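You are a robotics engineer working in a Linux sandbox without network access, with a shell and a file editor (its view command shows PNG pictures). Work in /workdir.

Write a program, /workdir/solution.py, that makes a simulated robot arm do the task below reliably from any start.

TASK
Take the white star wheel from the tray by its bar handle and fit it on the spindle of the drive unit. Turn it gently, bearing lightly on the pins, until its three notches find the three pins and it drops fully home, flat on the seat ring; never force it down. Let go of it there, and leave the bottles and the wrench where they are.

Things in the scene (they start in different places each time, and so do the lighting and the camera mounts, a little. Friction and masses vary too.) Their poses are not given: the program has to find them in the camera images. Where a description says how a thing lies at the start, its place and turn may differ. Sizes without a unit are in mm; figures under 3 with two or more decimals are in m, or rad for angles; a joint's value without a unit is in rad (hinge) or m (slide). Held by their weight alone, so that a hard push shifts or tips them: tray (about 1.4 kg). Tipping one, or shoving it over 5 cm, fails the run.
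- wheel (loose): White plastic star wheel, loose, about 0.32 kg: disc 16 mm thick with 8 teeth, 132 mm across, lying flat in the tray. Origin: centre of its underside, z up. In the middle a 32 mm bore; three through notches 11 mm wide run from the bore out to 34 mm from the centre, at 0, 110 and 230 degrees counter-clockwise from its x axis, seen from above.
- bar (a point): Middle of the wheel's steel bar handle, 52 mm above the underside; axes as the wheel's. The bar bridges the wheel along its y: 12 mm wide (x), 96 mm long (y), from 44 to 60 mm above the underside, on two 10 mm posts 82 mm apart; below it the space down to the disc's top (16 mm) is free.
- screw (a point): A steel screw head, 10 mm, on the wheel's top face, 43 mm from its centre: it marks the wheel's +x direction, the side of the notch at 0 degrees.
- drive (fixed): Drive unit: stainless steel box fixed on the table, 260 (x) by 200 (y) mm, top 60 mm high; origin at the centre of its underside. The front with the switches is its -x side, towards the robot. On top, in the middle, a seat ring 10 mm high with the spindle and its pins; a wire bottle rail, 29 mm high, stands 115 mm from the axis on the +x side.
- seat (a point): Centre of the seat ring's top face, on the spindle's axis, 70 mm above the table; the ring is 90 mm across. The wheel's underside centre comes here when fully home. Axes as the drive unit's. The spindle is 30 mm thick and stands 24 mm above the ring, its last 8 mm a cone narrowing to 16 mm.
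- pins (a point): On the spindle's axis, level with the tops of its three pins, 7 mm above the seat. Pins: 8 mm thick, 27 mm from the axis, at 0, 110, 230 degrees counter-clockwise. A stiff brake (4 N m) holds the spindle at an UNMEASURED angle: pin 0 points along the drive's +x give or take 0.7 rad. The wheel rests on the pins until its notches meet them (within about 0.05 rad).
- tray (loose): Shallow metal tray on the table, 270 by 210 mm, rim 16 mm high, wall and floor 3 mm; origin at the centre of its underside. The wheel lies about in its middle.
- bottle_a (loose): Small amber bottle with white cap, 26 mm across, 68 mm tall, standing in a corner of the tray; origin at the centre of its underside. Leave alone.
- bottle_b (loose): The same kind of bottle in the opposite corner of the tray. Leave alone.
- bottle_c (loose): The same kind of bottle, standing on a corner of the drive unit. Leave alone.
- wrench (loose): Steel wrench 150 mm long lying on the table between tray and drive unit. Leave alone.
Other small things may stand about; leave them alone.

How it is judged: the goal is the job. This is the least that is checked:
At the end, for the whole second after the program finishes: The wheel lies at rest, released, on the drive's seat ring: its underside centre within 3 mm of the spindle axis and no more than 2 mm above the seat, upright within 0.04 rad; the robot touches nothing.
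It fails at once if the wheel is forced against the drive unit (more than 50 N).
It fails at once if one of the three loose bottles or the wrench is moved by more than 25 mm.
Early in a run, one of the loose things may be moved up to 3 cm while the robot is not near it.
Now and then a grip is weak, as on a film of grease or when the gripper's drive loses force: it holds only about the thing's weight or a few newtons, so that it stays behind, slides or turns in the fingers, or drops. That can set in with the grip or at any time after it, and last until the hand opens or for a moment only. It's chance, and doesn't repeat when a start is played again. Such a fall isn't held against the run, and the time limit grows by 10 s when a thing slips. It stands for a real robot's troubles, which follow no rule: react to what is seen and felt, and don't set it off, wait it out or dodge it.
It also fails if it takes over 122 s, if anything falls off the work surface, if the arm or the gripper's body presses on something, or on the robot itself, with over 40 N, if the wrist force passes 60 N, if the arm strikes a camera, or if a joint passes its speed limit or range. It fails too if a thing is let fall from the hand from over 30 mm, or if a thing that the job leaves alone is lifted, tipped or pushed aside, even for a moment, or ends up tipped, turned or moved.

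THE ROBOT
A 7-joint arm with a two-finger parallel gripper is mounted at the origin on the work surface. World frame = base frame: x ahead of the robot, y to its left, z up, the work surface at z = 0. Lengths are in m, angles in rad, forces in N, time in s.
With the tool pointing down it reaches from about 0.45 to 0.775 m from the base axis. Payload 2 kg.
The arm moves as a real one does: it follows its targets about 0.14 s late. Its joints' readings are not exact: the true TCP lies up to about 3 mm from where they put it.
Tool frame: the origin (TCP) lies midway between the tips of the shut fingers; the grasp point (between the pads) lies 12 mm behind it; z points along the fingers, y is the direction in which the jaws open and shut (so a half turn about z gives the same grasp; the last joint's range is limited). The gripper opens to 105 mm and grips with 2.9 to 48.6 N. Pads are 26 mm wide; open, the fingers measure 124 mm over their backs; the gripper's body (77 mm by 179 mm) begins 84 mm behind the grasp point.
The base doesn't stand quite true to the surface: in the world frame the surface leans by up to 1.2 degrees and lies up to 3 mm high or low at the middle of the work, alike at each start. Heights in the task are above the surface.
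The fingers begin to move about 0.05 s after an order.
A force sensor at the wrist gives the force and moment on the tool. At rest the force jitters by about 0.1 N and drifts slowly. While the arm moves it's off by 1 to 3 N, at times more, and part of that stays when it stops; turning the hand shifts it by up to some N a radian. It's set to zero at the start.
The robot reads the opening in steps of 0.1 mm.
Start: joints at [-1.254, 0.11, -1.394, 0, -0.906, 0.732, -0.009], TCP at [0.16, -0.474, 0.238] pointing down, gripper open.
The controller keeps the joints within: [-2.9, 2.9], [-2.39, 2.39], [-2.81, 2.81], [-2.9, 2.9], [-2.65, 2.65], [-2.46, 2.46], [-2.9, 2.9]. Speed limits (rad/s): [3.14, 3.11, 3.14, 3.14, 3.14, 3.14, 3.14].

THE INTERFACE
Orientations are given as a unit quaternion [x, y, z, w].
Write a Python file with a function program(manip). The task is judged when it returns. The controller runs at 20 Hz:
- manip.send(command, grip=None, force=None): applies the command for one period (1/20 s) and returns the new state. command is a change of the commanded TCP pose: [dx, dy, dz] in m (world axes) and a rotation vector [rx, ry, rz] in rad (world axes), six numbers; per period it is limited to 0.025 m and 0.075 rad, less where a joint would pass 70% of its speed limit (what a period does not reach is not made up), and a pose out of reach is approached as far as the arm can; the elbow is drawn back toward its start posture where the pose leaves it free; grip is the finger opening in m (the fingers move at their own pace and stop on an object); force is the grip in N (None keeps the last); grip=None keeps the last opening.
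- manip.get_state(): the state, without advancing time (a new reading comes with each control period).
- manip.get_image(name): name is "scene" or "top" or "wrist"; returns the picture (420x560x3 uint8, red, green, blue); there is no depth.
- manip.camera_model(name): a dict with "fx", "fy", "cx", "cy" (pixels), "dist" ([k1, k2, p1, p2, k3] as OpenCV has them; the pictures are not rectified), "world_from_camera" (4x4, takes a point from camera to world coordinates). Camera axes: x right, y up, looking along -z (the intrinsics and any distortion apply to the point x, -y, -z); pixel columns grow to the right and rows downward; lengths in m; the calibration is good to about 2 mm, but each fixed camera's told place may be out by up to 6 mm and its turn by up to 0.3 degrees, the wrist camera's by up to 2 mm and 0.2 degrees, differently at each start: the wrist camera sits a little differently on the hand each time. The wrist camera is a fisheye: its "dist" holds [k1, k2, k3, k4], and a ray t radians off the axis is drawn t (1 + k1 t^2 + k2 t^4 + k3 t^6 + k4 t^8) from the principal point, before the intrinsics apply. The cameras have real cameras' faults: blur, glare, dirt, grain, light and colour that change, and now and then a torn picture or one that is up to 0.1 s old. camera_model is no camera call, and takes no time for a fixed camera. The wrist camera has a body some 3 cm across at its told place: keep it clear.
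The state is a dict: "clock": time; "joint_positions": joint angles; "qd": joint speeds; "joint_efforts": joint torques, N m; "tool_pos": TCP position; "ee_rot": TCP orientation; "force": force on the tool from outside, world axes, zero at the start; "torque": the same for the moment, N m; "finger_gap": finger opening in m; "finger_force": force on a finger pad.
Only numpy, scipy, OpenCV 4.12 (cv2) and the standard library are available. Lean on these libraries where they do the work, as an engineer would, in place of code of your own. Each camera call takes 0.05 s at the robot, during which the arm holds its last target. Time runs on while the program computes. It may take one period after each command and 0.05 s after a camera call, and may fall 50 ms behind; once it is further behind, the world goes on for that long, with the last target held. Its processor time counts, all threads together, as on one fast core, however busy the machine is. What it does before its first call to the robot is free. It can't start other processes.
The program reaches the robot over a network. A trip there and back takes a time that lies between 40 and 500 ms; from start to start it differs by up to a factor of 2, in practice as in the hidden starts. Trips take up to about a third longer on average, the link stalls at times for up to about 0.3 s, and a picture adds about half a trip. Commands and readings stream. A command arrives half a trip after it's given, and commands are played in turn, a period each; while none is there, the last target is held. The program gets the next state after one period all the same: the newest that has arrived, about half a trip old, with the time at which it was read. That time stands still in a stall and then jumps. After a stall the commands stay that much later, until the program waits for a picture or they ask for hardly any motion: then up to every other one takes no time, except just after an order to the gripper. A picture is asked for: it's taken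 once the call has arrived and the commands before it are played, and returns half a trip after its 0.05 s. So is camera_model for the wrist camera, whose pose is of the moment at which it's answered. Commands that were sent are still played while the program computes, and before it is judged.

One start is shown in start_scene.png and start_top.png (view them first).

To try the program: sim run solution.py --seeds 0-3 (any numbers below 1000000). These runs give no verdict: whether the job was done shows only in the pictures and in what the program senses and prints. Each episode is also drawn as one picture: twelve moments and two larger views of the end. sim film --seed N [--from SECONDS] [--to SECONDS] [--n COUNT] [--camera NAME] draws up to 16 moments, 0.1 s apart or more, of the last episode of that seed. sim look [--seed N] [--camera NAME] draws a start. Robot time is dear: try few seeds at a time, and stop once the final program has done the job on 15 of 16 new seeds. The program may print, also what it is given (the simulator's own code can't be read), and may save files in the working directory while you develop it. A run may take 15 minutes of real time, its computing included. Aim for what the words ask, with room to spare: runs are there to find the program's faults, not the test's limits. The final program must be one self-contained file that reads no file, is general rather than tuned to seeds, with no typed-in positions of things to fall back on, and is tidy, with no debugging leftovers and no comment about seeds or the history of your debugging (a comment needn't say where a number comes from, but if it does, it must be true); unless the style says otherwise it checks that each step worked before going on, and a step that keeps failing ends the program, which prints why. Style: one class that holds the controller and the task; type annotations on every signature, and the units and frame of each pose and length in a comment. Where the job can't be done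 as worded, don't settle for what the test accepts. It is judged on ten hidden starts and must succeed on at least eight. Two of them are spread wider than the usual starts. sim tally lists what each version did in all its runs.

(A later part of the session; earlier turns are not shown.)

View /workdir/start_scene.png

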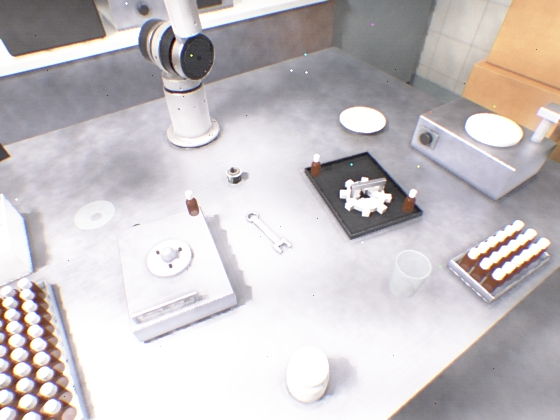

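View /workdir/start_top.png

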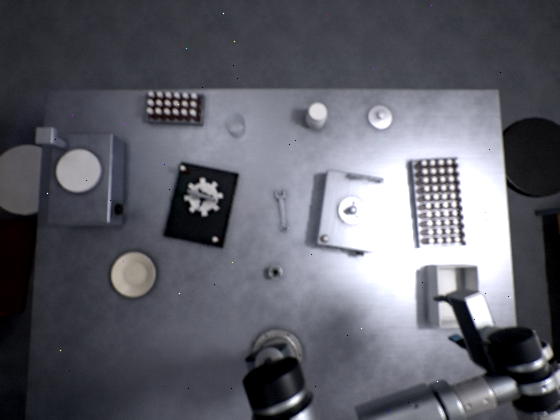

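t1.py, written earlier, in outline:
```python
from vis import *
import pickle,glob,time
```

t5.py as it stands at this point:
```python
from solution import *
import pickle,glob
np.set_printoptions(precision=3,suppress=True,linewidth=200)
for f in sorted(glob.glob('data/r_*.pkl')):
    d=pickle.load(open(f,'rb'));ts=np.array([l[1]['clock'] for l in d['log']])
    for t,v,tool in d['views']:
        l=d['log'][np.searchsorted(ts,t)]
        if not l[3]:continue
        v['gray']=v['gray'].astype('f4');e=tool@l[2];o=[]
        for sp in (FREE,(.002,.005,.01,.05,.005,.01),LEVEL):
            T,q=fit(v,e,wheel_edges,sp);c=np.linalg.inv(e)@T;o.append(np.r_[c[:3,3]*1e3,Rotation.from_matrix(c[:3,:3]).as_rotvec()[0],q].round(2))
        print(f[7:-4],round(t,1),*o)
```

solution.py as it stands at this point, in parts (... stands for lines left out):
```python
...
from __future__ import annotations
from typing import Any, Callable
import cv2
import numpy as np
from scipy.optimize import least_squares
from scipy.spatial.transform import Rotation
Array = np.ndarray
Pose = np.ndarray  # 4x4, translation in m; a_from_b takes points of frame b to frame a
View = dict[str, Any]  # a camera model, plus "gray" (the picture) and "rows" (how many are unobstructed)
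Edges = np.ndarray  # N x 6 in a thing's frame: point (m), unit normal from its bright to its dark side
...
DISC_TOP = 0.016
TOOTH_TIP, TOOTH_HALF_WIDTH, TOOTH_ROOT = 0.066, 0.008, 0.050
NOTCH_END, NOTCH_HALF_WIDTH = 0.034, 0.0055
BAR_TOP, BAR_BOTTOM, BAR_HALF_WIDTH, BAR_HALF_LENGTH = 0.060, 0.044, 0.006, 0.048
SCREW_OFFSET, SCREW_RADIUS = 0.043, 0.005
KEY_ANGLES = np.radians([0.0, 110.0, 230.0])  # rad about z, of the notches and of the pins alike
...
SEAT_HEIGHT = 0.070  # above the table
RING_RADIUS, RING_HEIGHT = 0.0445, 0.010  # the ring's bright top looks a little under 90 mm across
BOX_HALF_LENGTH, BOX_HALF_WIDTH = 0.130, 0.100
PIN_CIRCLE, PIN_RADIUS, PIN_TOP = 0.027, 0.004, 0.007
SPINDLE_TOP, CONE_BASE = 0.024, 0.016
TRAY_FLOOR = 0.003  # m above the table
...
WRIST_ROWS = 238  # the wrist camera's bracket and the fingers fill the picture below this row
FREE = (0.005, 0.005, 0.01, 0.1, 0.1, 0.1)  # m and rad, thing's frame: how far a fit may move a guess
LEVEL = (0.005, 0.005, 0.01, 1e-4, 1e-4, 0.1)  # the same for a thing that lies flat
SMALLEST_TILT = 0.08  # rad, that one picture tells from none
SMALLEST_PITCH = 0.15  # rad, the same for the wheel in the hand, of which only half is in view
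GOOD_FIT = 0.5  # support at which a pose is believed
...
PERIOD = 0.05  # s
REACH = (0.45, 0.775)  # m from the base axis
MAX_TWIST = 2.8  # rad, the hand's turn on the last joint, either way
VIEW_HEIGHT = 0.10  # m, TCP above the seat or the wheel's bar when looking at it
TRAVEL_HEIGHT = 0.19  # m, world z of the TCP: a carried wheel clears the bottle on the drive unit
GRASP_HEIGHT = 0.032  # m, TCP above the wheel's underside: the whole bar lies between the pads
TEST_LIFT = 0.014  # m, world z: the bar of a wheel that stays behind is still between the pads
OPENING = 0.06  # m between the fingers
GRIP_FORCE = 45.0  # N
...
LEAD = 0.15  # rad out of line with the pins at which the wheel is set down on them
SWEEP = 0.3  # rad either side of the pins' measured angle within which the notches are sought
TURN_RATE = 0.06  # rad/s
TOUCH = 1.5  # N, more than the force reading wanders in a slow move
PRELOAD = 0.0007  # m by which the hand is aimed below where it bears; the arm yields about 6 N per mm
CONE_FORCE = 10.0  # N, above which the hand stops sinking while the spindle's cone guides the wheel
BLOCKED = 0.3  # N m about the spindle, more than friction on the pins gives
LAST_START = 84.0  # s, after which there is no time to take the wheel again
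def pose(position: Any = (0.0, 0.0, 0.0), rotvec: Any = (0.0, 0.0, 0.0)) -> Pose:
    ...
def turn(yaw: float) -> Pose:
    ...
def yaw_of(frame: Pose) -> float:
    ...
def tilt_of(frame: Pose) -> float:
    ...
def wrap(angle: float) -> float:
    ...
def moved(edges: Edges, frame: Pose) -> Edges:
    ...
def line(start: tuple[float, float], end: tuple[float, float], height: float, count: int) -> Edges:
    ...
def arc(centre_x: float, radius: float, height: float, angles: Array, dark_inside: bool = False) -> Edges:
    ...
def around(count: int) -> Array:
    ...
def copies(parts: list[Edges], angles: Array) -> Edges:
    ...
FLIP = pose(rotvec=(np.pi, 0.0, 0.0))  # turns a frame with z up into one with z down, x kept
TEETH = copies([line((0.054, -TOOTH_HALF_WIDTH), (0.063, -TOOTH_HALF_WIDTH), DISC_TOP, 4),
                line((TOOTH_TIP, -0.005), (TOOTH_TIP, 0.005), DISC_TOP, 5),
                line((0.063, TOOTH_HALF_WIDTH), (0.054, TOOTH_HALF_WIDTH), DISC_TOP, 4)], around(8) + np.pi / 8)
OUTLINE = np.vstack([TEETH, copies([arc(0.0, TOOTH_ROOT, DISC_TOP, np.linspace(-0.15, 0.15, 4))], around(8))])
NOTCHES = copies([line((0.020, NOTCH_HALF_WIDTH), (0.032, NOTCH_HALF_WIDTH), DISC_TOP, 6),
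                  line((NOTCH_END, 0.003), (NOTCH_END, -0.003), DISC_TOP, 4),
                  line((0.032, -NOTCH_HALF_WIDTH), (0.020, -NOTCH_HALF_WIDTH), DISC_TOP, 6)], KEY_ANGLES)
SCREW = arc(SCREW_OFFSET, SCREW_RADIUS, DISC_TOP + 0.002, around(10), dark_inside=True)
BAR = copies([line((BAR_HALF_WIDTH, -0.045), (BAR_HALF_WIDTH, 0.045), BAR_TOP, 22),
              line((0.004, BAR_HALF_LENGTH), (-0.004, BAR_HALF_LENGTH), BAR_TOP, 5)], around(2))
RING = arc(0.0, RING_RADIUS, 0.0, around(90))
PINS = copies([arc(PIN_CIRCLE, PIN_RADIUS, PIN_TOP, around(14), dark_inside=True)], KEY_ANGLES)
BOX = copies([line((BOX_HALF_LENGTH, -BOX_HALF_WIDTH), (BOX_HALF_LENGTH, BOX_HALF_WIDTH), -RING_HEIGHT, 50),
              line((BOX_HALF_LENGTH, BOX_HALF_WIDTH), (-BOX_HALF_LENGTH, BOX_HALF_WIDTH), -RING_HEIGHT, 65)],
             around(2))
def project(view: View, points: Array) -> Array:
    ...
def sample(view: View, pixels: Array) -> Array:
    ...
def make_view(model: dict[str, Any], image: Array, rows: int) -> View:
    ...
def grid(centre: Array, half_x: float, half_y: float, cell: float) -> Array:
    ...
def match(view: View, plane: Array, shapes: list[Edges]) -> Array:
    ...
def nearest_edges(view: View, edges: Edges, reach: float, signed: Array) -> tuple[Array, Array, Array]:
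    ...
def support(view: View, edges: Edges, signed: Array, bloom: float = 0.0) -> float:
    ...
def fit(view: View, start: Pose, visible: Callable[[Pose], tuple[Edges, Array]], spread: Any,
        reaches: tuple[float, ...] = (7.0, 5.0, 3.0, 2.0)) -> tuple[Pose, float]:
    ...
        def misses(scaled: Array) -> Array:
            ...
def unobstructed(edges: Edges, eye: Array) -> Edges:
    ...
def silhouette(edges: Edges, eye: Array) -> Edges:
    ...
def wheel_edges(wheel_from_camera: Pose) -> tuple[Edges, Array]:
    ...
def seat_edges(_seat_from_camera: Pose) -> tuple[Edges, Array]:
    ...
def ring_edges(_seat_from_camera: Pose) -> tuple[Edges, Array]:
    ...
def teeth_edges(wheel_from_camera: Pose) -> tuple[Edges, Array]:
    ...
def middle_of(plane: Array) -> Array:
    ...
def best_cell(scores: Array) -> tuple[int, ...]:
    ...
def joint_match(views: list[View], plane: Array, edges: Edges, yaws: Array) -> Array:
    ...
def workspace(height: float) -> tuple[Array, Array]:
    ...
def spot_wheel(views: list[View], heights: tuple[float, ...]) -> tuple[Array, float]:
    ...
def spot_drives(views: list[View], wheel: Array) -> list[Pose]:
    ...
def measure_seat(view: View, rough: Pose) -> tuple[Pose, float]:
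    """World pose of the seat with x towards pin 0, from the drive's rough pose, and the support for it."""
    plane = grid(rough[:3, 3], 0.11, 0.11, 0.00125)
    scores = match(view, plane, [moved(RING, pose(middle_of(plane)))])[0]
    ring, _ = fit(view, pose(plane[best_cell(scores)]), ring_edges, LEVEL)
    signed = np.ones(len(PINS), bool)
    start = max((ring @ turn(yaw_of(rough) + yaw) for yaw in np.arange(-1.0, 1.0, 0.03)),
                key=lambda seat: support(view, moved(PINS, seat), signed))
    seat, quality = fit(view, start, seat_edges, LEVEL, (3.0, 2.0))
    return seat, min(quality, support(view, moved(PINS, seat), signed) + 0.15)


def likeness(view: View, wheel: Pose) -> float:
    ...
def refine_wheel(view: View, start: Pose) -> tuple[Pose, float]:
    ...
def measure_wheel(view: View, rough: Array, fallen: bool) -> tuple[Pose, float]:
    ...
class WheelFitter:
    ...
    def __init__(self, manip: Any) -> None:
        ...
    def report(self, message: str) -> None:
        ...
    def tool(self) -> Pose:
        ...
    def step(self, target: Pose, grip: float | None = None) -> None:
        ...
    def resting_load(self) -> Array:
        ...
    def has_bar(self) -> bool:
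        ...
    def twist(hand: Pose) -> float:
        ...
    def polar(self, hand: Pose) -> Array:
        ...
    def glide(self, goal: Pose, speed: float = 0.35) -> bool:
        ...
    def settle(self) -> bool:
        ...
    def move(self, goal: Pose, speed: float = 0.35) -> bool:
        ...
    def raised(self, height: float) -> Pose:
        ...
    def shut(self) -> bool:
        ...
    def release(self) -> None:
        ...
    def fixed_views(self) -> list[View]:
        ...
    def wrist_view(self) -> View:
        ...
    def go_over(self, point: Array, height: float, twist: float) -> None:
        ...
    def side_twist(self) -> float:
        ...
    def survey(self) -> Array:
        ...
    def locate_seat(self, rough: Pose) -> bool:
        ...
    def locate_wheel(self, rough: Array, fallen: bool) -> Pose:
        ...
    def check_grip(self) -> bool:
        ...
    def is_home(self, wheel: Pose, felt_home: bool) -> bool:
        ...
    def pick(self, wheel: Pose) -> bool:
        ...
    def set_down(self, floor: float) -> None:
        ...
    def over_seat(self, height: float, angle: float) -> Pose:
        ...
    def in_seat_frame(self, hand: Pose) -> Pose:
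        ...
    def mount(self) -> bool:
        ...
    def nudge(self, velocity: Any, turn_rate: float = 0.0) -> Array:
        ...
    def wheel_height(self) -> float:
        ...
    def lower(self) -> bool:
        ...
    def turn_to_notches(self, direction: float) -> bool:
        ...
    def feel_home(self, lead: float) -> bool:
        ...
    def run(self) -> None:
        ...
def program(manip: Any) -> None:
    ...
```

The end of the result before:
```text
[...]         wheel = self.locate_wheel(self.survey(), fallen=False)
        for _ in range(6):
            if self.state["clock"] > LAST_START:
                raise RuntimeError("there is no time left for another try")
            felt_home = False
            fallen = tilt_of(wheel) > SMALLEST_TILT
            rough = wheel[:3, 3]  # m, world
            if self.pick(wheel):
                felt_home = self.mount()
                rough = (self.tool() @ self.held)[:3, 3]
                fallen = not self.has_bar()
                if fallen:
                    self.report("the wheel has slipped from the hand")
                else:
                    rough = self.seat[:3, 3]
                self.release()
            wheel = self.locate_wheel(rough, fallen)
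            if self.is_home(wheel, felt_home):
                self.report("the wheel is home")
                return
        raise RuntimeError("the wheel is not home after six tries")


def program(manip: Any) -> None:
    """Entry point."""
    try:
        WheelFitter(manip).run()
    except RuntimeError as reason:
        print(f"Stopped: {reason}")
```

```bash
cd /workdir; sed -i '/^SCREW/d' vis.py; cat vis.py task.py > solution.py; grep -c SCREW solution.py; awk 'length>120' solution.py; sim run solution.py --seeds 200-207 | grep -v drawn
```

```text
0
seed 200: ran (46.78 s, 1.07 s of it while the program computed)
  peaks (forces smoothed over 0.04 s; joint_speed as a share of its limit): {'wrist_N': 6.56, 'joint_speed': 0.43}
  printed:
     10.2 s  seat at [ 0.5487 -0.2055  0.0673] m, pin 0 at -0.355 rad
     42.3 s  dropped 6.4 mm on to the ring
     45.3 s  wheel 0.2 mm off the axis, 0.8 mm above the seat, 0.006 rad off the pins
     45.3 s  the wheel is home
seed 201: ran (60.98 s, 1.1 s of it while the program computed)
  peaks (forces smoothed over 0.04 s; joint_speed as a share of its limit): {'wrist_N': 4.01, 'joint_speed': 0.42}
  printed:
     23.7 s  seat at [ 0.5961 -0.2189  0.0669] m, pin 0 at 0.653 rad
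     55.5 s  dropped 6.6 mm on to the ring
     59.5 s  wheel 0.4 mm off the axis, 1.9 mm above the seat, 0.007 rad off the pins
     59.5 s  the wheel is home
seed 202: ran (51.78 s, 1.01 s of it while the program computed)
  peaks (forces smoothed over 0.04 s; joint_speed as a share of its limit): {'wrist_N': 7.6, 'joint_speed': 0.43}
  printed:
     10.7 s  seat at [ 0.5069 -0.2271  0.0672] m, pin 0 at 0.656 rad
     45.9 s  dropped 6.1 mm on to the ring
     50.2 s  wheel 0.7 mm off the axis, 0.7 mm above the seat, 0.003 rad off the pins
     50.2 s  the wheel is home
seed 203: ran (51.39 s, 1.03 s of it while the program computed)
  peaks (forces smoothed over 0.04 s; joint_speed as a share of its limit): {'wrist_N': 7.07, 'joint_speed': 0.43}
  printed:
     11.4 s  seat at [ 0.5675 -0.2374  0.0661] m, pin 0 at 0.340 rad
     45.6 s  dropped 6.3 mm on to the ring
     49.8 s  wheel 1.2 mm off the axis, 1.4 mm above the seat, 0.008 rad off the pins
     49.8 s  the wheel is home
seed 204: ran (50.98 s, 0.94 s of it while the program computed)
  peaks (forces smoothed over 0.04 s; joint_speed as a share of its limit): {'wrist_N': 5.11, 'joint_speed': 0.42}
  printed:
     10.7 s  seat at [ 0.5333 -0.1907  0.0667] m, pin 0 at 0.185 rad
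     45.7 s  dropped 6.2 mm on to the ring
     49.4 s  wheel 0.1 mm off the axis, 1.4 mm above the seat, 0.035 rad off the pins
     49.4 s  the wheel is home
seed 205: ran (49.94 s, 0.98 s of it while the program computed)
  peaks (forces smoothed over 0.04 s; joint_speed as a share of its limit): {'wrist_N': 6.74, 'joint_speed': 0.42}
  printed:
     10.8 s  seat at [ 0.5852 -0.2487  0.0693] m, pin 0 at 0.426 rad
     44.5 s  dropped 6.4 mm on to the ring
     48.4 s  wheel 1.6 mm off the axis, 1.4 mm above the seat, 0.000 rad off the pins
     48.4 s  the wheel is home
seed 206: ran (50.8 s, 0.94 s of it while the program computed)
  peaks (forces smoothed over 0.04 s; joint_speed as a share of its limit): {'wrist_N': 7.59, 'joint_speed': 0.42}
  printed:
     11.4 s  seat at [ 0.5789 -0.2327  0.0676] m, pin 0 at 0.380 rad
     45.2 s  dropped 6.4 mm on to the ring
     49.1 s  wheel 0.6 mm off the axis, 0.6 mm above the seat, 0.004 rad off the pins
     49.1 s  the wheel is home
seed 207: ran (45.54 s, 1.0 s of it while the program computed)
  peaks (forces smoothed over 0.04 s; joint_speed as a share of its limit): {'wrist_N': 7.0, 'joint_speed': 0.43}
  printed:
     10.3 s  seat at [ 0.4968 -0.222   0.0671] m, pin 0 at 0.699 rad
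     39.7 s  dropped 6.6 mm on to the ring
     44.0 s  wheel 0.3 mm off the axis, 1.4 mm above the seat, 0.009 rad off the pins
     44.0 s  the wheel is home
8 run
```

View /workdir/pics/film_55_201.png

```bash
cd /workdir; ls pics | grep 201; sim run solution.py --seeds 208-215 | grep -v drawn
```

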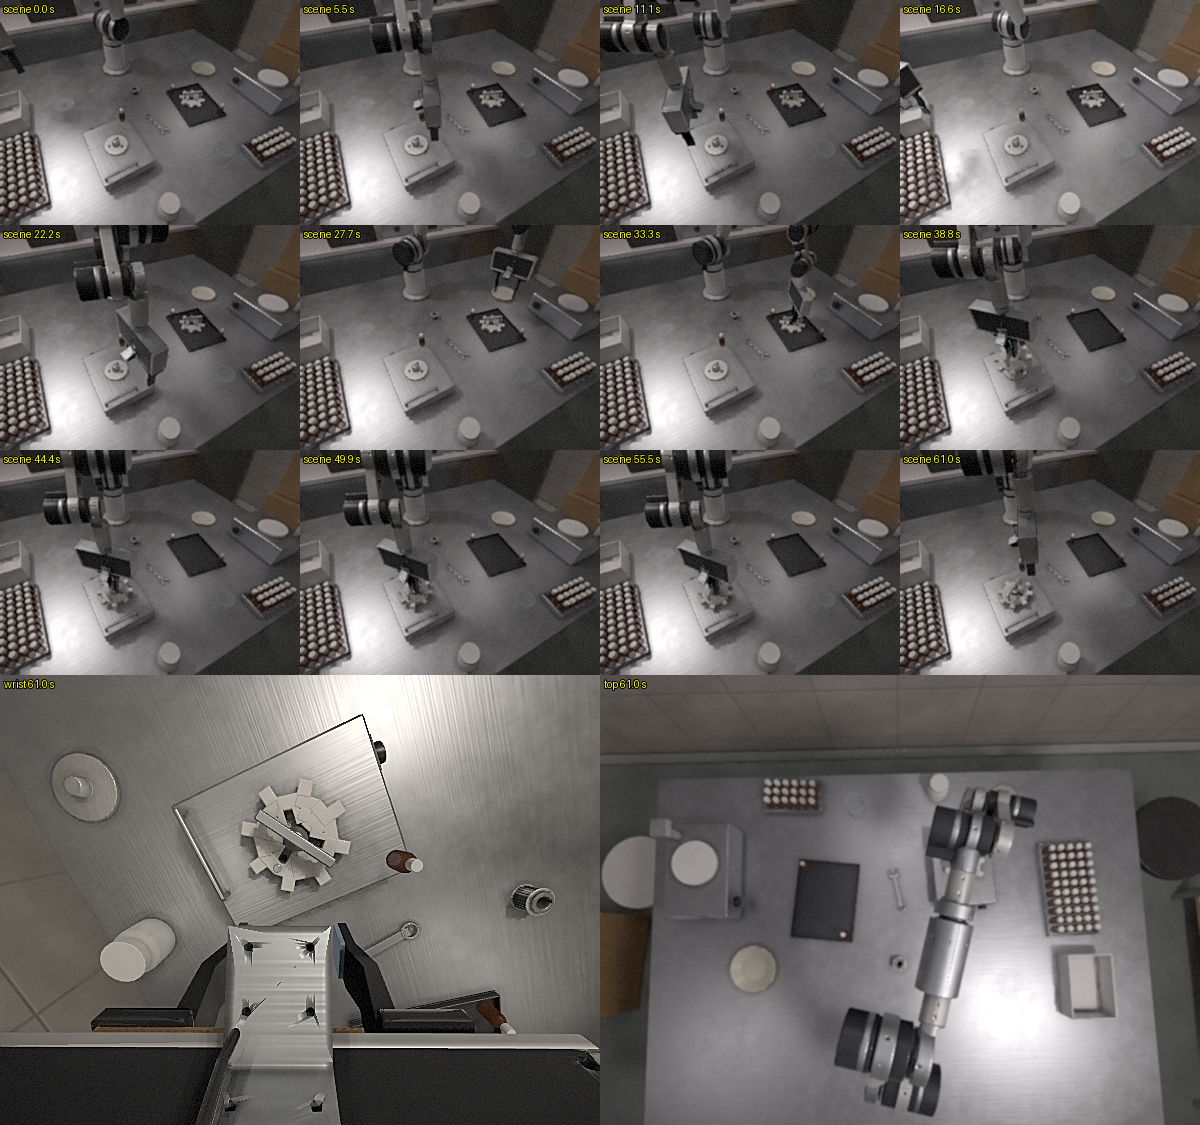

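```text
film_55_201.png
seed 208: ran (48.33 s, 0.97 s of it while the program computed)
  peaks (forces smoothed over 0.04 s; joint_speed as a share of its limit): {'wrist_N': 7.99, 'joint_speed': 0.42}
  printed:
     10.9 s  seat at [ 0.5918 -0.2035  0.0704] m, pin 0 at -0.422 rad
     43.7 s  dropped 6.3 mm on to the ring
     46.8 s  wheel 0.8 mm off the axis, 0.6 mm above the seat, 0.007 rad off the pins
     46.8 s  the wheel is home
seed 209: ran (65.06 s, 1.18 s of it while the program computed)
  peaks (forces smoothed over 0.04 s; joint_speed as a share of its limit): {'wrist_N': 5.79, 'joint_speed': 0.43}
  printed:
     12.3 s  seat at [0.4789 0.2428 0.0658] m, pin 0 at -0.484 rad
     24.8 s  the grip did not hold
     31.4 s  wheel 446.5 mm off the axis, -61.9 mm above the seat, 2.503 rad off the pins
     59.5 s  dropped 6.4 mm on to the ring
     63.6 s  wheel 0.6 mm off the axis, 1.8 mm above the seat, 0.003 rad off the pins
     63.6 s  the wheel is home
seed 210: ran (52.28 s, 0.99 s of it while the program computed)
  peaks (forces smoothed over 0.04 s; joint_speed as a share of its limit): {'wrist_N': 4.47, 'joint_speed': 0.42}
  printed:
     12.1 s  seat at [0.4615 0.225  0.0651] m, pin 0 at 0.238 rad
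     47.5 s  dropped 6.7 mm on to the ring
     50.8 s  wheel 1.1 mm off the axis, 1.9 mm above the seat, 0.004 rad off the pins
     50.8 s  the wheel is home
seed 211: ran (45.65 s, 1.03 s of it while the program computed)
  peaks (forces smoothed over 0.04 s; joint_speed as a share of its limit): {'wrist_N': 6.32, 'joint_speed': 0.43}
  printed:
     10.4 s  seat at [ 0.5208 -0.234   0.0675] m, pin 0 at 0.257 rad
     40.3 s  dropped 6.3 mm on to the ring
     44.1 s  wheel 0.5 mm off the axis, 1.2 mm above the seat, 0.036 rad off the pins
     44.1 s  the wheel is home
seed 212: ran (47.58 s, 0.93 s of it while the program computed)
  peaks (forces smoothed over 0.04 s; joint_speed as a share of its limit): {'wrist_N': 6.47, 'joint_speed': 0.43}
  printed:
     11.6 s  seat at [0.4836 0.1825 0.0664] m, pin 0 at 0.502 rad
     42.6 s  dropped 6.6 mm on to the ring
     46.1 s  wheel 0.3 mm off the axis, 1.4 mm above the seat, 0.001 rad off the pins
     46.1 s  the wheel is home
seed 213: ran (50.47 s, 0.97 s of it while the program computed)
  peaks (forces smoothed over 0.04 s; joint_speed as a share of its limit): {'wrist_N': 6.7, 'joint_speed': 0.42}
  printed:
     13.2 s  seat at [0.5148 0.2518 0.0655] m, pin 0 at -0.644 rad
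     44.4 s  dropped 6.8 mm on to the ring
     48.9 s  wheel 1.2 mm off the axis, 2.3 mm above the seat, 0.003 rad off the pins
     48.9 s  the wheel is home
seed 214: ran (48.89 s, 1.03 s of it while the program computed)
  peaks (forces smoothed over 0.04 s; joint_speed as a share of its limit): {'wrist_N': 6.75, 'joint_speed': 0.43}
  printed:
     10.5 s  seat at [ 0.4714 -0.2292  0.0667] m, pin 0 at 0.499 rad
     42.9 s  dropped 6.7 mm on to the ring
     47.3 s  wheel 0.6 mm off the axis, 1.1 mm above the seat, 0.002 rad off the pins
     47.3 s  the wheel is home
seed 215: ran (48.85 s, 0.97 s of it while the program computed)
  peaks (forces smoothed over 0.04 s; joint_speed as a share of its limit): {'wrist_N': 7.47, 'joint_speed': 0.43}
  printed:
     10.1 s  seat at [ 0.5854 -0.2673  0.0685] m, pin 0 at 0.000 rad
     44.1 s  dropped 6.8 mm on to the ring
     47.4 s  wheel 1.3 mm off the axis, 0.5 mm above the seat, 0.006 rad off the pins
     47.4 s  the wheel is home
8 run
```

```bash
cd /workdir; cp solution.py solution_v1.py; (cat solution.py; sed 's/try:a.run()/try:a.survey()/' dev.py) > run_dev.py; sim run run_dev.py --seeds 201
```

```text
seed 201: ran (24.95 s, 1.0 s of it while the program computed)
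  peaks (forces smoothed over 0.04 s; joint_speed as a share of its limit): {'wrist_N': 1.4, 'joint_speed': 0.42}
  printed:
      5.6 s   seat [ 0.5986 -0.2183  0.069 ] -1.259 (drive 0.05) q=0.55
     10.6 s   seat [ 0.595  -0.2182  0.0673] 0.652 (drive 0.05) q=0.96
     13.8 s   seat [ 0.208  -0.5999  0.0691] -0.433 (drive 0.00) q=0.18
     14.3 s   seat [ 0.2083 -0.5999  0.0689] -0.429 (drive 0.00) q=0.18
     14.7 s   seat [ 0.2078 -0.6001  0.0665] -0.291 (drive 0.00) q=0.18
     18.6 s   seat [ 0.594  -0.2196  0.0664] 0.652 (drive 0.09) q=0.79
     23.4 s   seat [ 0.5983 -0.2182  0.0683] 0.655 (drive 0.09) q=0.80
     23.4 s  seat at [ 0.5962 -0.2189  0.0674] m, pin 0 at 0.653 rad
    /workdir/data/r_0.5962_-0.2189.pkl
seed 201 drawn, picture: /workdir/pics/film_64_201.png
1 run
```

```bash
cd /workdir; cat > t6.py <<'E'
from solution import *
from t1 import draw
import pickle
np.set_printoptions(precision=2,suppress=True,linewidth=200)
d=pickle.load(open('data/r_0.5962_-0.2189.pkl','rb'));ims=[]
for k in (0,1,5,6):
    t,v,_=d['views'][k];v['gray']=v['gray'].astype('f4');rough=pose([.596,-.219,.07])@turn(.05)
    plane = grid(rough[:3, 3], 0.11, 0.11, 0.00125)
    scores = match(v, plane, [moved(RING, pose(middle_of(plane)))])[0]
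    ring, q = fit(v, pose(plane[best_cell(scores)]), ring_edges, LEVEL)
    print(ring[:3,3]*1e3,q,yaw_of(ring),measure_seat(v,rough)[1],yaw_of(measure_seat(v,rough)[0]))
    g=np.clip(np.exp(v['gray']),0,255).astype('u1');ims.append(draw(np.dstack([g]*3),v,moved(seat_edges(0)[0],measure_seat(v,rough)[0]),ring[:3,3],.07))
cv2.imwrite('pics/a.png',np.hstack(ims)[...,::-1])
E
python3 t6.py
```

View /workdir/pics/a.png

```text
[ 598.6  -218.29   69.24] 0.9430672019631037 -0.44308788883402367 0.5466808632972826 -1.258960887115446
[ 595.07 -218.25   68.75] 0.9564084981585932 -0.187397268043205 0.9600982076071317 0.6516797442785679
[ 594.51 -219.48   68.58] 0.8124723141873308 0.12717416265426507 0.7945040141901832 0.6518789810492129
[ 598.64 -218.12   70.25] 0.8231613516037669 0.19799135058665435 0.8029405170630347 0.6535624484054079
```

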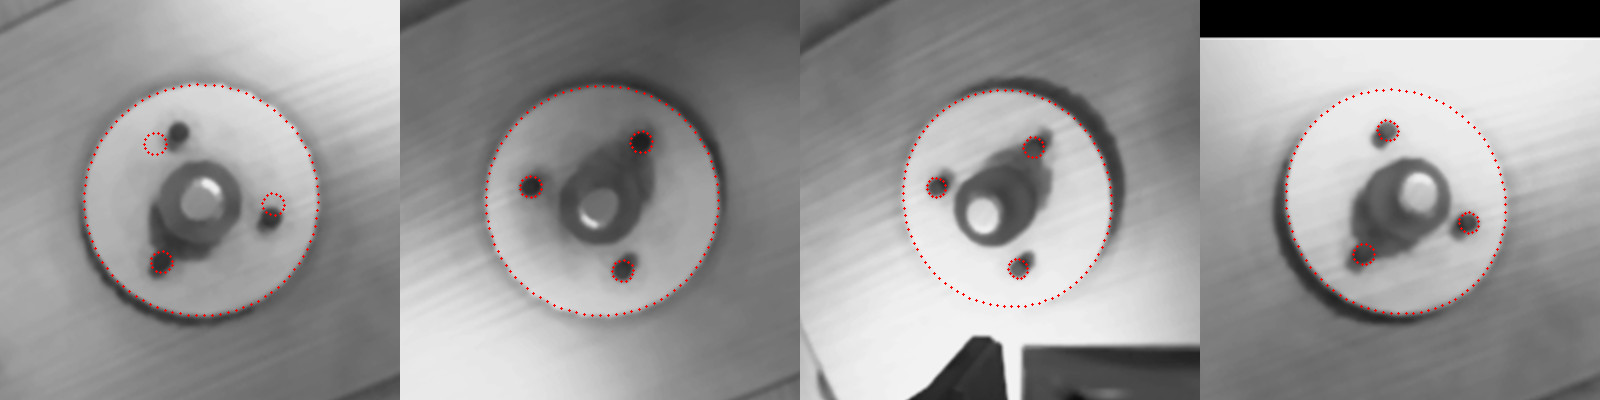

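```bash
cd /workdir; python3 - <<'E'
s=open('vis.py').read()
a="    start = max((ring @ turn(yaw_of(rough) + yaw) for yaw"
assert a in s
s=s.replace(a,"    start = max((pose(ring[:3, 3]) @ turn(yaw_of(rough) + yaw) for yaw")
open('vis.py','w').write(s)
E
cat vis.py task.py > solution.py; diff solution_v1.py solution.py; python3 - <<'E'
from solution import *
import pickle,glob
for f in sorted(glob.glob('data/r_*.pkl')):
    d=pickle.load(open(f,'rb'));o=[]
    for t,v,_ in d['views'][:2]:
        v['gray']=v['gray'].astype('f4')
        for off in(-.85,0,.85):
            T,q=measure_seat(v,d['seat']@turn(off));o.append((abs(wrap(yaw_of(T)-yaw_of(d['seat']))),q))
    print(f,np.max(o,0)[0].round(3),np.min(o,0)[1].round(2))
E
sim run solution.py --seeds 300-307 | grep -v drawn
```

```text
371c371
<     start = max((ring @ turn(yaw_of(rough) + yaw) for yaw in np.arange(-1.0, 1.0, 0.03)),
---
>     start = max((pose(ring[:3, 3]) @ turn(yaw_of(rough) + yaw) for yaw in np.arange(-1.0, 1.0, 0.03)),
data/r_0.4763_-0.2214.pkl 0.001 0.89
data/r_0.5016_0.2556.pkl 0.0 0.94
data/r_0.5016_0.2557.pkl 0.001 0.93
data/r_0.5016_0.2558.pkl 0.001 0.94
data/r_0.5040_-0.1725.pkl 0.001 0.93
data/r_0.5041_-0.1724.pkl 0.002 0.92
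data/r_0.5334_-0.2375.pkl 0.001 0.93
data/r_0.5599_0.2598.pkl 0.001 0.88
data/r_0.5599_0.2599.pkl 0.002 0.88
data/r_0.5919_-0.2511.pkl 0.002 0.96
data/r_0.5920_-0.2509.pkl 0.002 0.95
data/r_0.5962_-0.2189.pkl 0.003 0.94
seed 300: ran (48.53 s, 0.96 s of it while the program computed)
  peaks (forces smoothed over 0.04 s; joint_speed as a share of its limit): {'wrist_N': 3.45, 'joint_speed': 0.42}
  printed:
     12.4 s  seat at [0.5651 0.2515 0.0675] m, pin 0 at -0.070 rad
     43.5 s  dropped 6.4 mm on to the ring
     47.0 s  wheel 0.8 mm off the axis, 1.1 mm above the seat, 0.007 rad off the pins
     47.0 s  the wheel is home
seed 301: ran (52.76 s, 1.01 s of it while the program computed)
  peaks (forces smoothed over 0.04 s; joint_speed as a share of its limit): {'wrist_N': 9.33, 'joint_speed': 0.42}
  printed:
     13.6 s  seat at [0.5834 0.2414 0.0675] m, pin 0 at 0.368 rad
     47.7 s  dropped 6.6 mm on to the ring
     51.1 s  wheel 0.3 mm off the axis, 0.4 mm above the seat, 0.004 rad off the pins
     51.1 s  the wheel is home
seed 302: ran (47.23 s, 1.03 s of it while the program computed)
  peaks (forces smoothed over 0.04 s; joint_speed as a share of its limit): {'wrist_N': 5.4, 'joint_speed': 0.42}
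  printed:
     12.2 s  seat at [0.4863 0.1931 0.066 ] m, pin 0 at 0.673 rad
     42.2 s  dropped 6.6 mm on to the ring
     45.7 s  wheel 0.6 mm off the axis, 1.5 mm above the seat, 0.002 rad off the pins
     45.7 s  the wheel is home
seed 303: ran (52.68 s, 1.0 s of it while the program computed)
  peaks (forces smoothed over 0.04 s; joint_speed as a share of its limit): {'wrist_N': 6.75, 'joint_speed': 0.42}
  printed:
     13.0 s  seat at [0.5735 0.179  0.0672] m, pin 0 at -0.387 rad
     47.0 s  dropped 6.6 mm on to the ring
     51.0 s  wheel 0.5 mm off the axis, 1.2 mm above the seat, 0.001 rad off the pins
     51.0 s  the wheel is home
seed 304: ran (49.47 s, 0.96 s of it while the program computed)
  peaks (forces smoothed over 0.04 s; joint_speed as a share of its limit): {'wrist_N': 6.59, 'joint_speed': 0.43}
  printed:
     11.3 s  seat at [ 0.5367 -0.1817  0.0675] m, pin 0 at -0.523 rad
     44.2 s  dropped 6.8 mm on to the ring
     47.9 s  wheel 1.0 mm off the axis, 0.1 mm above the seat, 0.002 rad off the pins
     47.9 s  the wheel is home
seed 305: ran (51.25 s, 0.9 s of it while the program computed)
  peaks (forces smoothed over 0.04 s; joint_speed as a share of its limit): {'wrist_N': 5.23, 'joint_speed': 0.42}
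  printed:
     12.2 s  seat at [0.4703 0.2303 0.0647] m, pin 0 at 0.388 rad
     46.5 s  dropped 6.2 mm on to the ring
     49.7 s  wheel 0.5 mm off the axis, 1.5 mm above the seat, 0.004 rad off the pins
     49.7 s  the wheel is home
seed 306: ran (52.01 s, 0.96 s of it while the program computed)
  peaks (forces smoothed over 0.04 s; joint_speed as a share of its limit): {'wrist_N': 10.1, 'joint_speed': 0.43}
  printed:
     13.9 s  seat at [0.5954 0.253  0.0672] m, pin 0 at 0.308 rad
     46.9 s  dropped 6.4 mm on to the ring
     50.4 s  wheel 0.5 mm off the axis, 1.3 mm above the seat, 0.004 rad off the pins
     50.4 s  the wheel is home
seed 307: ran (46.31 s, 1.02 s of it while the program computed)
  peaks (forces smoothed over 0.04 s; joint_speed as a share of its limit): {'wrist_N': 4.57, 'joint_speed': 0.42}
  printed:
     11.0 s  seat at [ 0.5467 -0.2044  0.0667] m, pin 0 at -0.372 rad
     41.4 s  dropped 6.7 mm on to the ring
     44.7 s  wheel 0.8 mm off the axis, 1.1 mm above the seat, 0.005 rad off the pins
     44.7 s  the wheel is home
8 run
```

```bash
cd /workdir; sim run solution.py --seeds 308-315 | grep -v drawn; python3 - <<'E'
import cv2,glob,numpy as np
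ims=[cv2.imread(glob.glob(f'pics/film_*_{s}.png')[0]) for s in range(300,316)]
w=[cv2.resize(i[675:945,60:540],(480,270)) for i in ims]
cv2.imwrite('pics/a.png',np.vstack([np.hstack(w[i:i+4]) for i in range(0,16,4)]))
w=[np.hstack([i[:225,:300],i[450:675,900:]]) for i in ims]
cv2.imwrite('pics/b.png',np.vstack([np.hstack((w+[w[0]*0]*2)[i:i+3]) for i in range(0,16,3)]))
E
sim tally | tail -8
```

View /workdir/pics/a.png

View /workdir/pics/b.png

```text
seed 308: ran (52.12 s, 1.04 s of it while the program computed)
  peaks (forces smoothed over 0.04 s; joint_speed as a share of its limit): {'wrist_N': 8.8, 'joint_speed': 0.42}
  printed:
     13.0 s  seat at [0.4943 0.1757 0.0659] m, pin 0 at -0.060 rad
     46.6 s  dropped 6.3 mm on to the ring
     50.5 s  wheel 0.6 mm off the axis, 0.8 mm above the seat, 0.002 rad off the pins
     50.5 s  the wheel is home
seed 309: ran (48.03 s, 1.05 s of it while the program computed)
  peaks (forces smoothed over 0.04 s; joint_speed as a share of its limit): {'wrist_N': 6.14, 'joint_speed': 0.43}
  printed:
      9.9 s  seat at [ 0.4909 -0.2653  0.0673] m, pin 0 at -0.309 rad
     43.4 s  dropped 6.8 mm on to the ring
     46.5 s  wheel 0.2 mm off the axis, -0.1 mm above the seat, 0.001 rad off the pins
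     46.5 s  the wheel is home
seed 310: ran (47.41 s, 1.04 s of it while the program computed)
  peaks (forces smoothed over 0.04 s; joint_speed as a share of its limit): {'wrist_N': 8.09, 'joint_speed': 0.43}
  printed:
     10.8 s  seat at [ 0.531  -0.1758  0.067 ] m, pin 0 at -0.516 rad
     42.6 s  dropped 7.0 mm on to the ring
     45.9 s  wheel 1.0 mm off the axis, 1.8 mm above the seat, 0.001 rad off the pins
     45.9 s  the wheel is home
seed 311: ran (50.11 s, 0.99 s of it while the program computed)
  peaks (forces smoothed over 0.04 s; joint_speed as a share of its limit): {'wrist_N': 8.79, 'joint_speed': 0.42}
  printed:
     11.1 s  seat at [ 0.4791 -0.2148  0.065 ] m, pin 0 at -0.420 rad
     44.9 s  dropped 6.9 mm on to the ring
     48.4 s  wheel 1.9 mm off the axis, 2.0 mm above the seat, 0.006 rad off the pins
     48.4 s  the wheel is home
seed 312: ran (51.26 s, 1.0 s of it while the program computed)
  peaks (forces smoothed over 0.04 s; joint_speed as a share of its limit): {'wrist_N': 5.14, 'joint_speed': 0.42}
  printed:
     11.4 s  seat at [ 0.535  -0.2352  0.0686] m, pin 0 at 0.366 rad
     45.6 s  dropped 6.5 mm on to the ring
     49.6 s  wheel 1.2 mm off the axis, -0.2 mm above the seat, 0.005 rad off the pins
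     49.6 s  the wheel is home
seed 313: ran (46.78 s, 0.98 s of it while the program computed)
  peaks (forces smoothed over 0.04 s; joint_speed as a share of its limit): {'wrist_N': 4.6, 'joint_speed': 0.42}
  printed:
     10.5 s  seat at [ 0.5467 -0.225   0.0687] m, pin 0 at 0.089 rad
     41.8 s  dropped 6.5 mm on to the ring
     45.3 s  wheel 0.2 mm off the axis, 1.1 mm above the seat, 0.000 rad off the pins
     45.3 s  the wheel is home
seed 314: ran (52.87 s, 0.99 s of it while the program computed)
  peaks (forces smoothed over 0.04 s; joint_speed as a share of its limit): {'wrist_N': 7.16, 'joint_speed': 0.42}
  printed:
     12.9 s  seat at [0.4775 0.1951 0.068 ] m, pin 0 at 0.083 rad
     47.5 s  dropped 6.3 mm on to the ring
     51.2 s  wheel 0.9 mm off the axis, 0.9 mm above the seat, 0.000 rad off the pins
     51.2 s  the wheel is home
seed 315: ran (49.74 s, 0.99 s of it while the program computed)
  peaks (forces smoothed over 0.04 s; joint_speed as a share of its limit): {'wrist_N': 5.63, 'joint_speed': 0.42}
  printed:
     11.6 s  seat at [ 0.5681 -0.1836  0.0682] m, pin 0 at -0.211 rad
     44.4 s  dropped 6.5 mm on to the ring
     48.1 s  wheel 0.4 mm off the axis, 0.5 mm above the seat, 0.005 rad off the pins
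     48.1 s  the wheel is home
8 run
version 6, run_inj.py: 4 runs, on seeds 6-9; peak wrist force 17 N, highest fall 115 mm, largest shift of a thing to be left alone 5 mm
version 7, run_inj.py: 5 runs, on seeds 6-10; peak wrist force 8 N, highest fall 115 mm, largest shift of a thing to be left alone 8 mm
version 8, run_inj.py: 2 runs, on seeds 6-7; peak wrist force 7 N, highest fall 115 mm, largest shift of a thing to be left alone 2 mm
version 9, solution.py: 8 runs, on seeds 100-107; peak wrist force 30 N, highest fall 0 mm, largest shift of a thing to be left alone 0 mm
version 10, run_inj.py: 2 runs, on seeds 6-7; peak wrist force 15 N, highest fall 5 mm, largest shift of a thing to be left alone 0 mm
version 11, solution.py: 16 runs, on seeds 200-215; peak wrist force 8 N, highest fall 0 mm, largest shift of a thing to be left alone 0 mm
version 12, run_dev.py: 1 runs, on seeds 201; peak wrist force 1 N, highest fall 0 mm, largest shift of a thing to be left alone 0 mm
version 13, solution.py as it stands: 16 runs, on seeds 300-315; peak wrist force 10 N, highest fall 0 mm, largest shift of a thing to be left alone 0 mm
```

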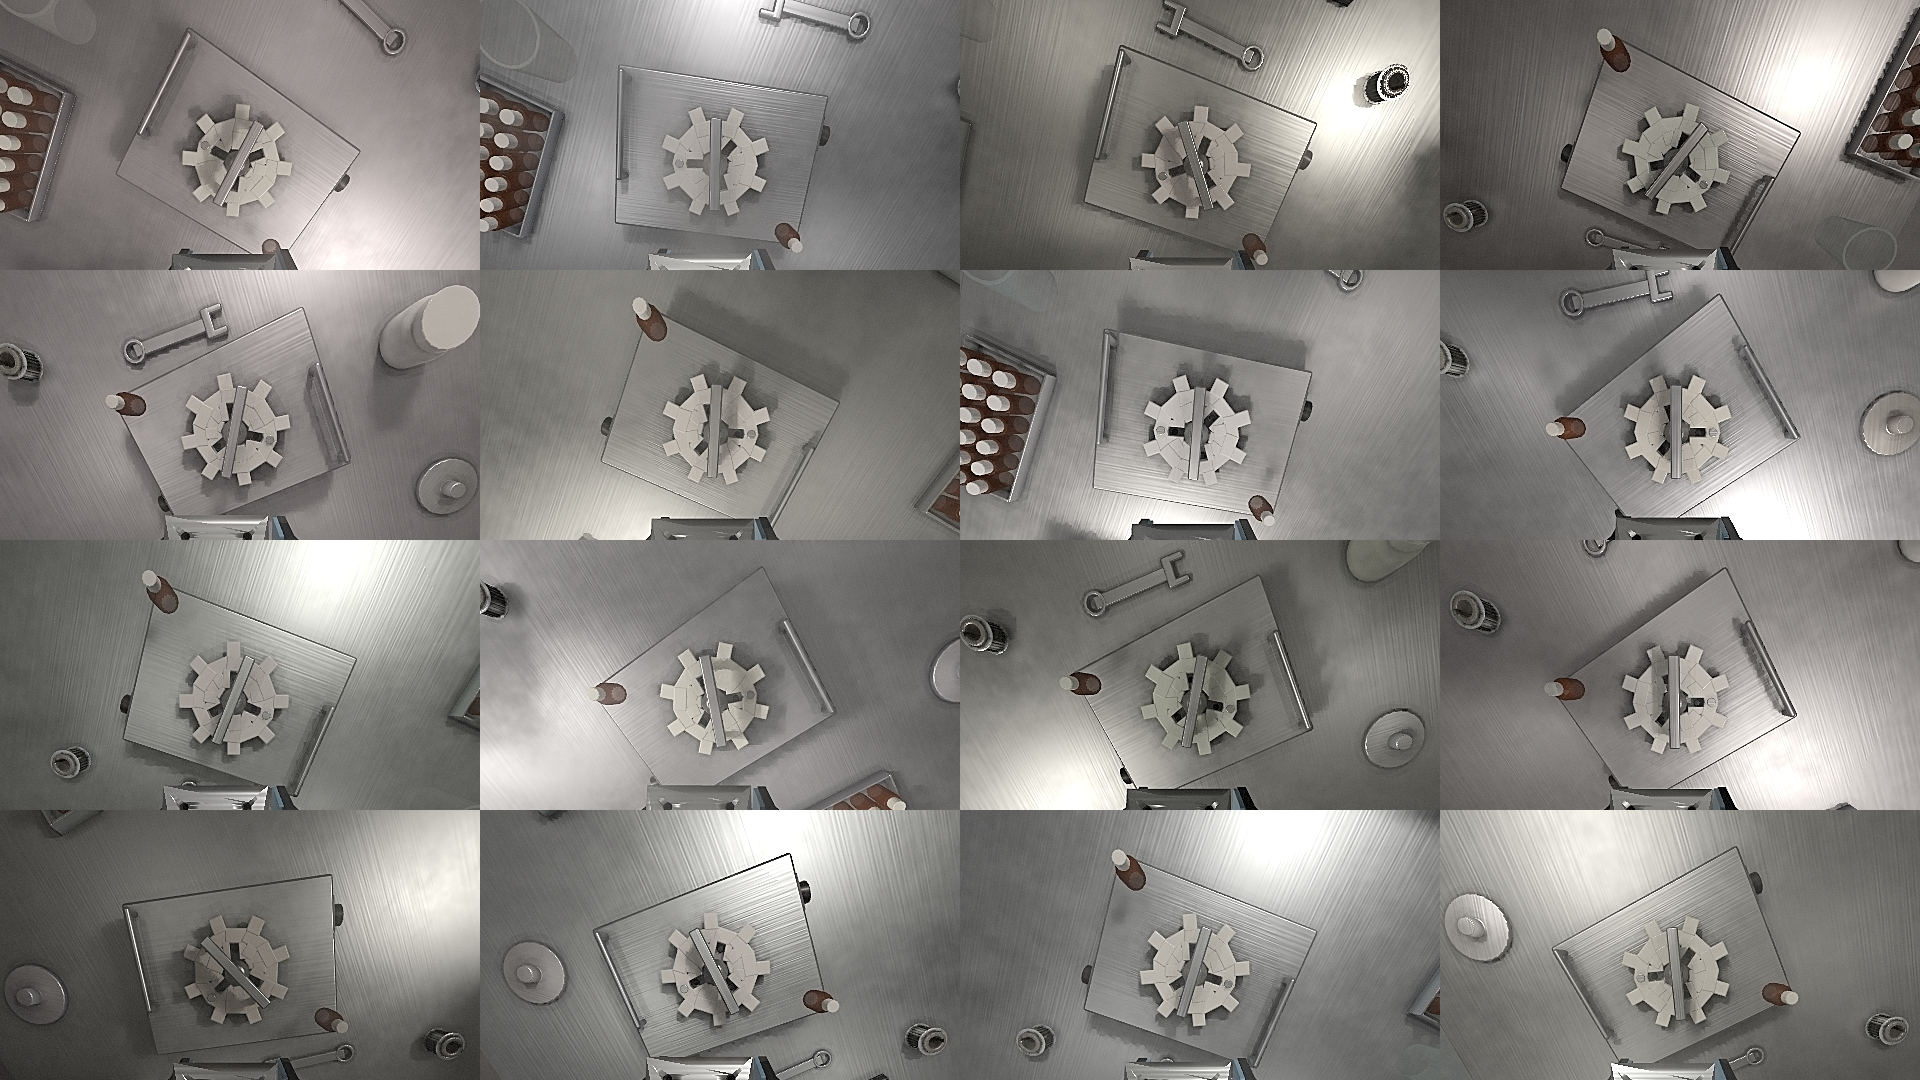

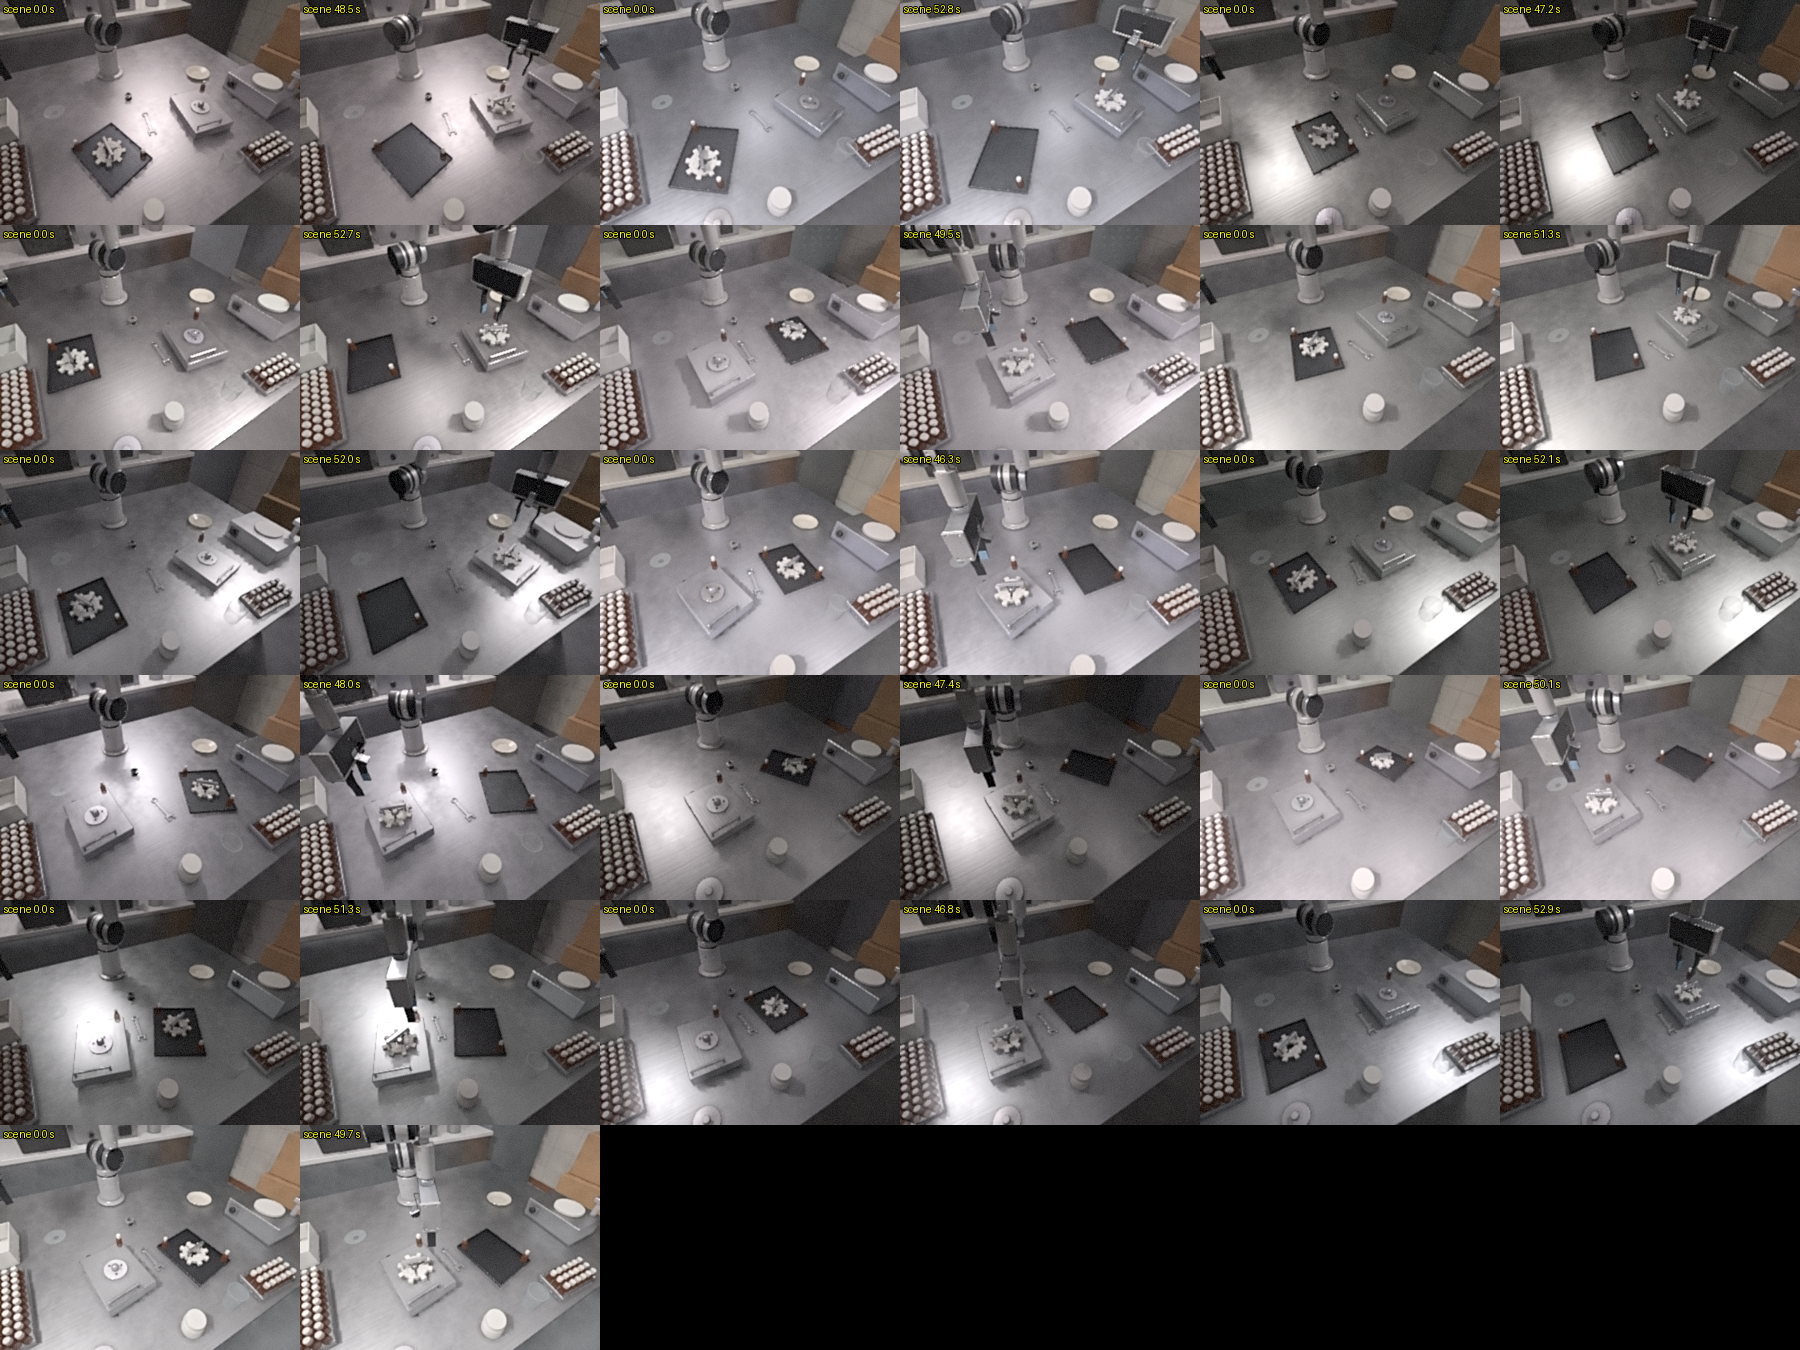

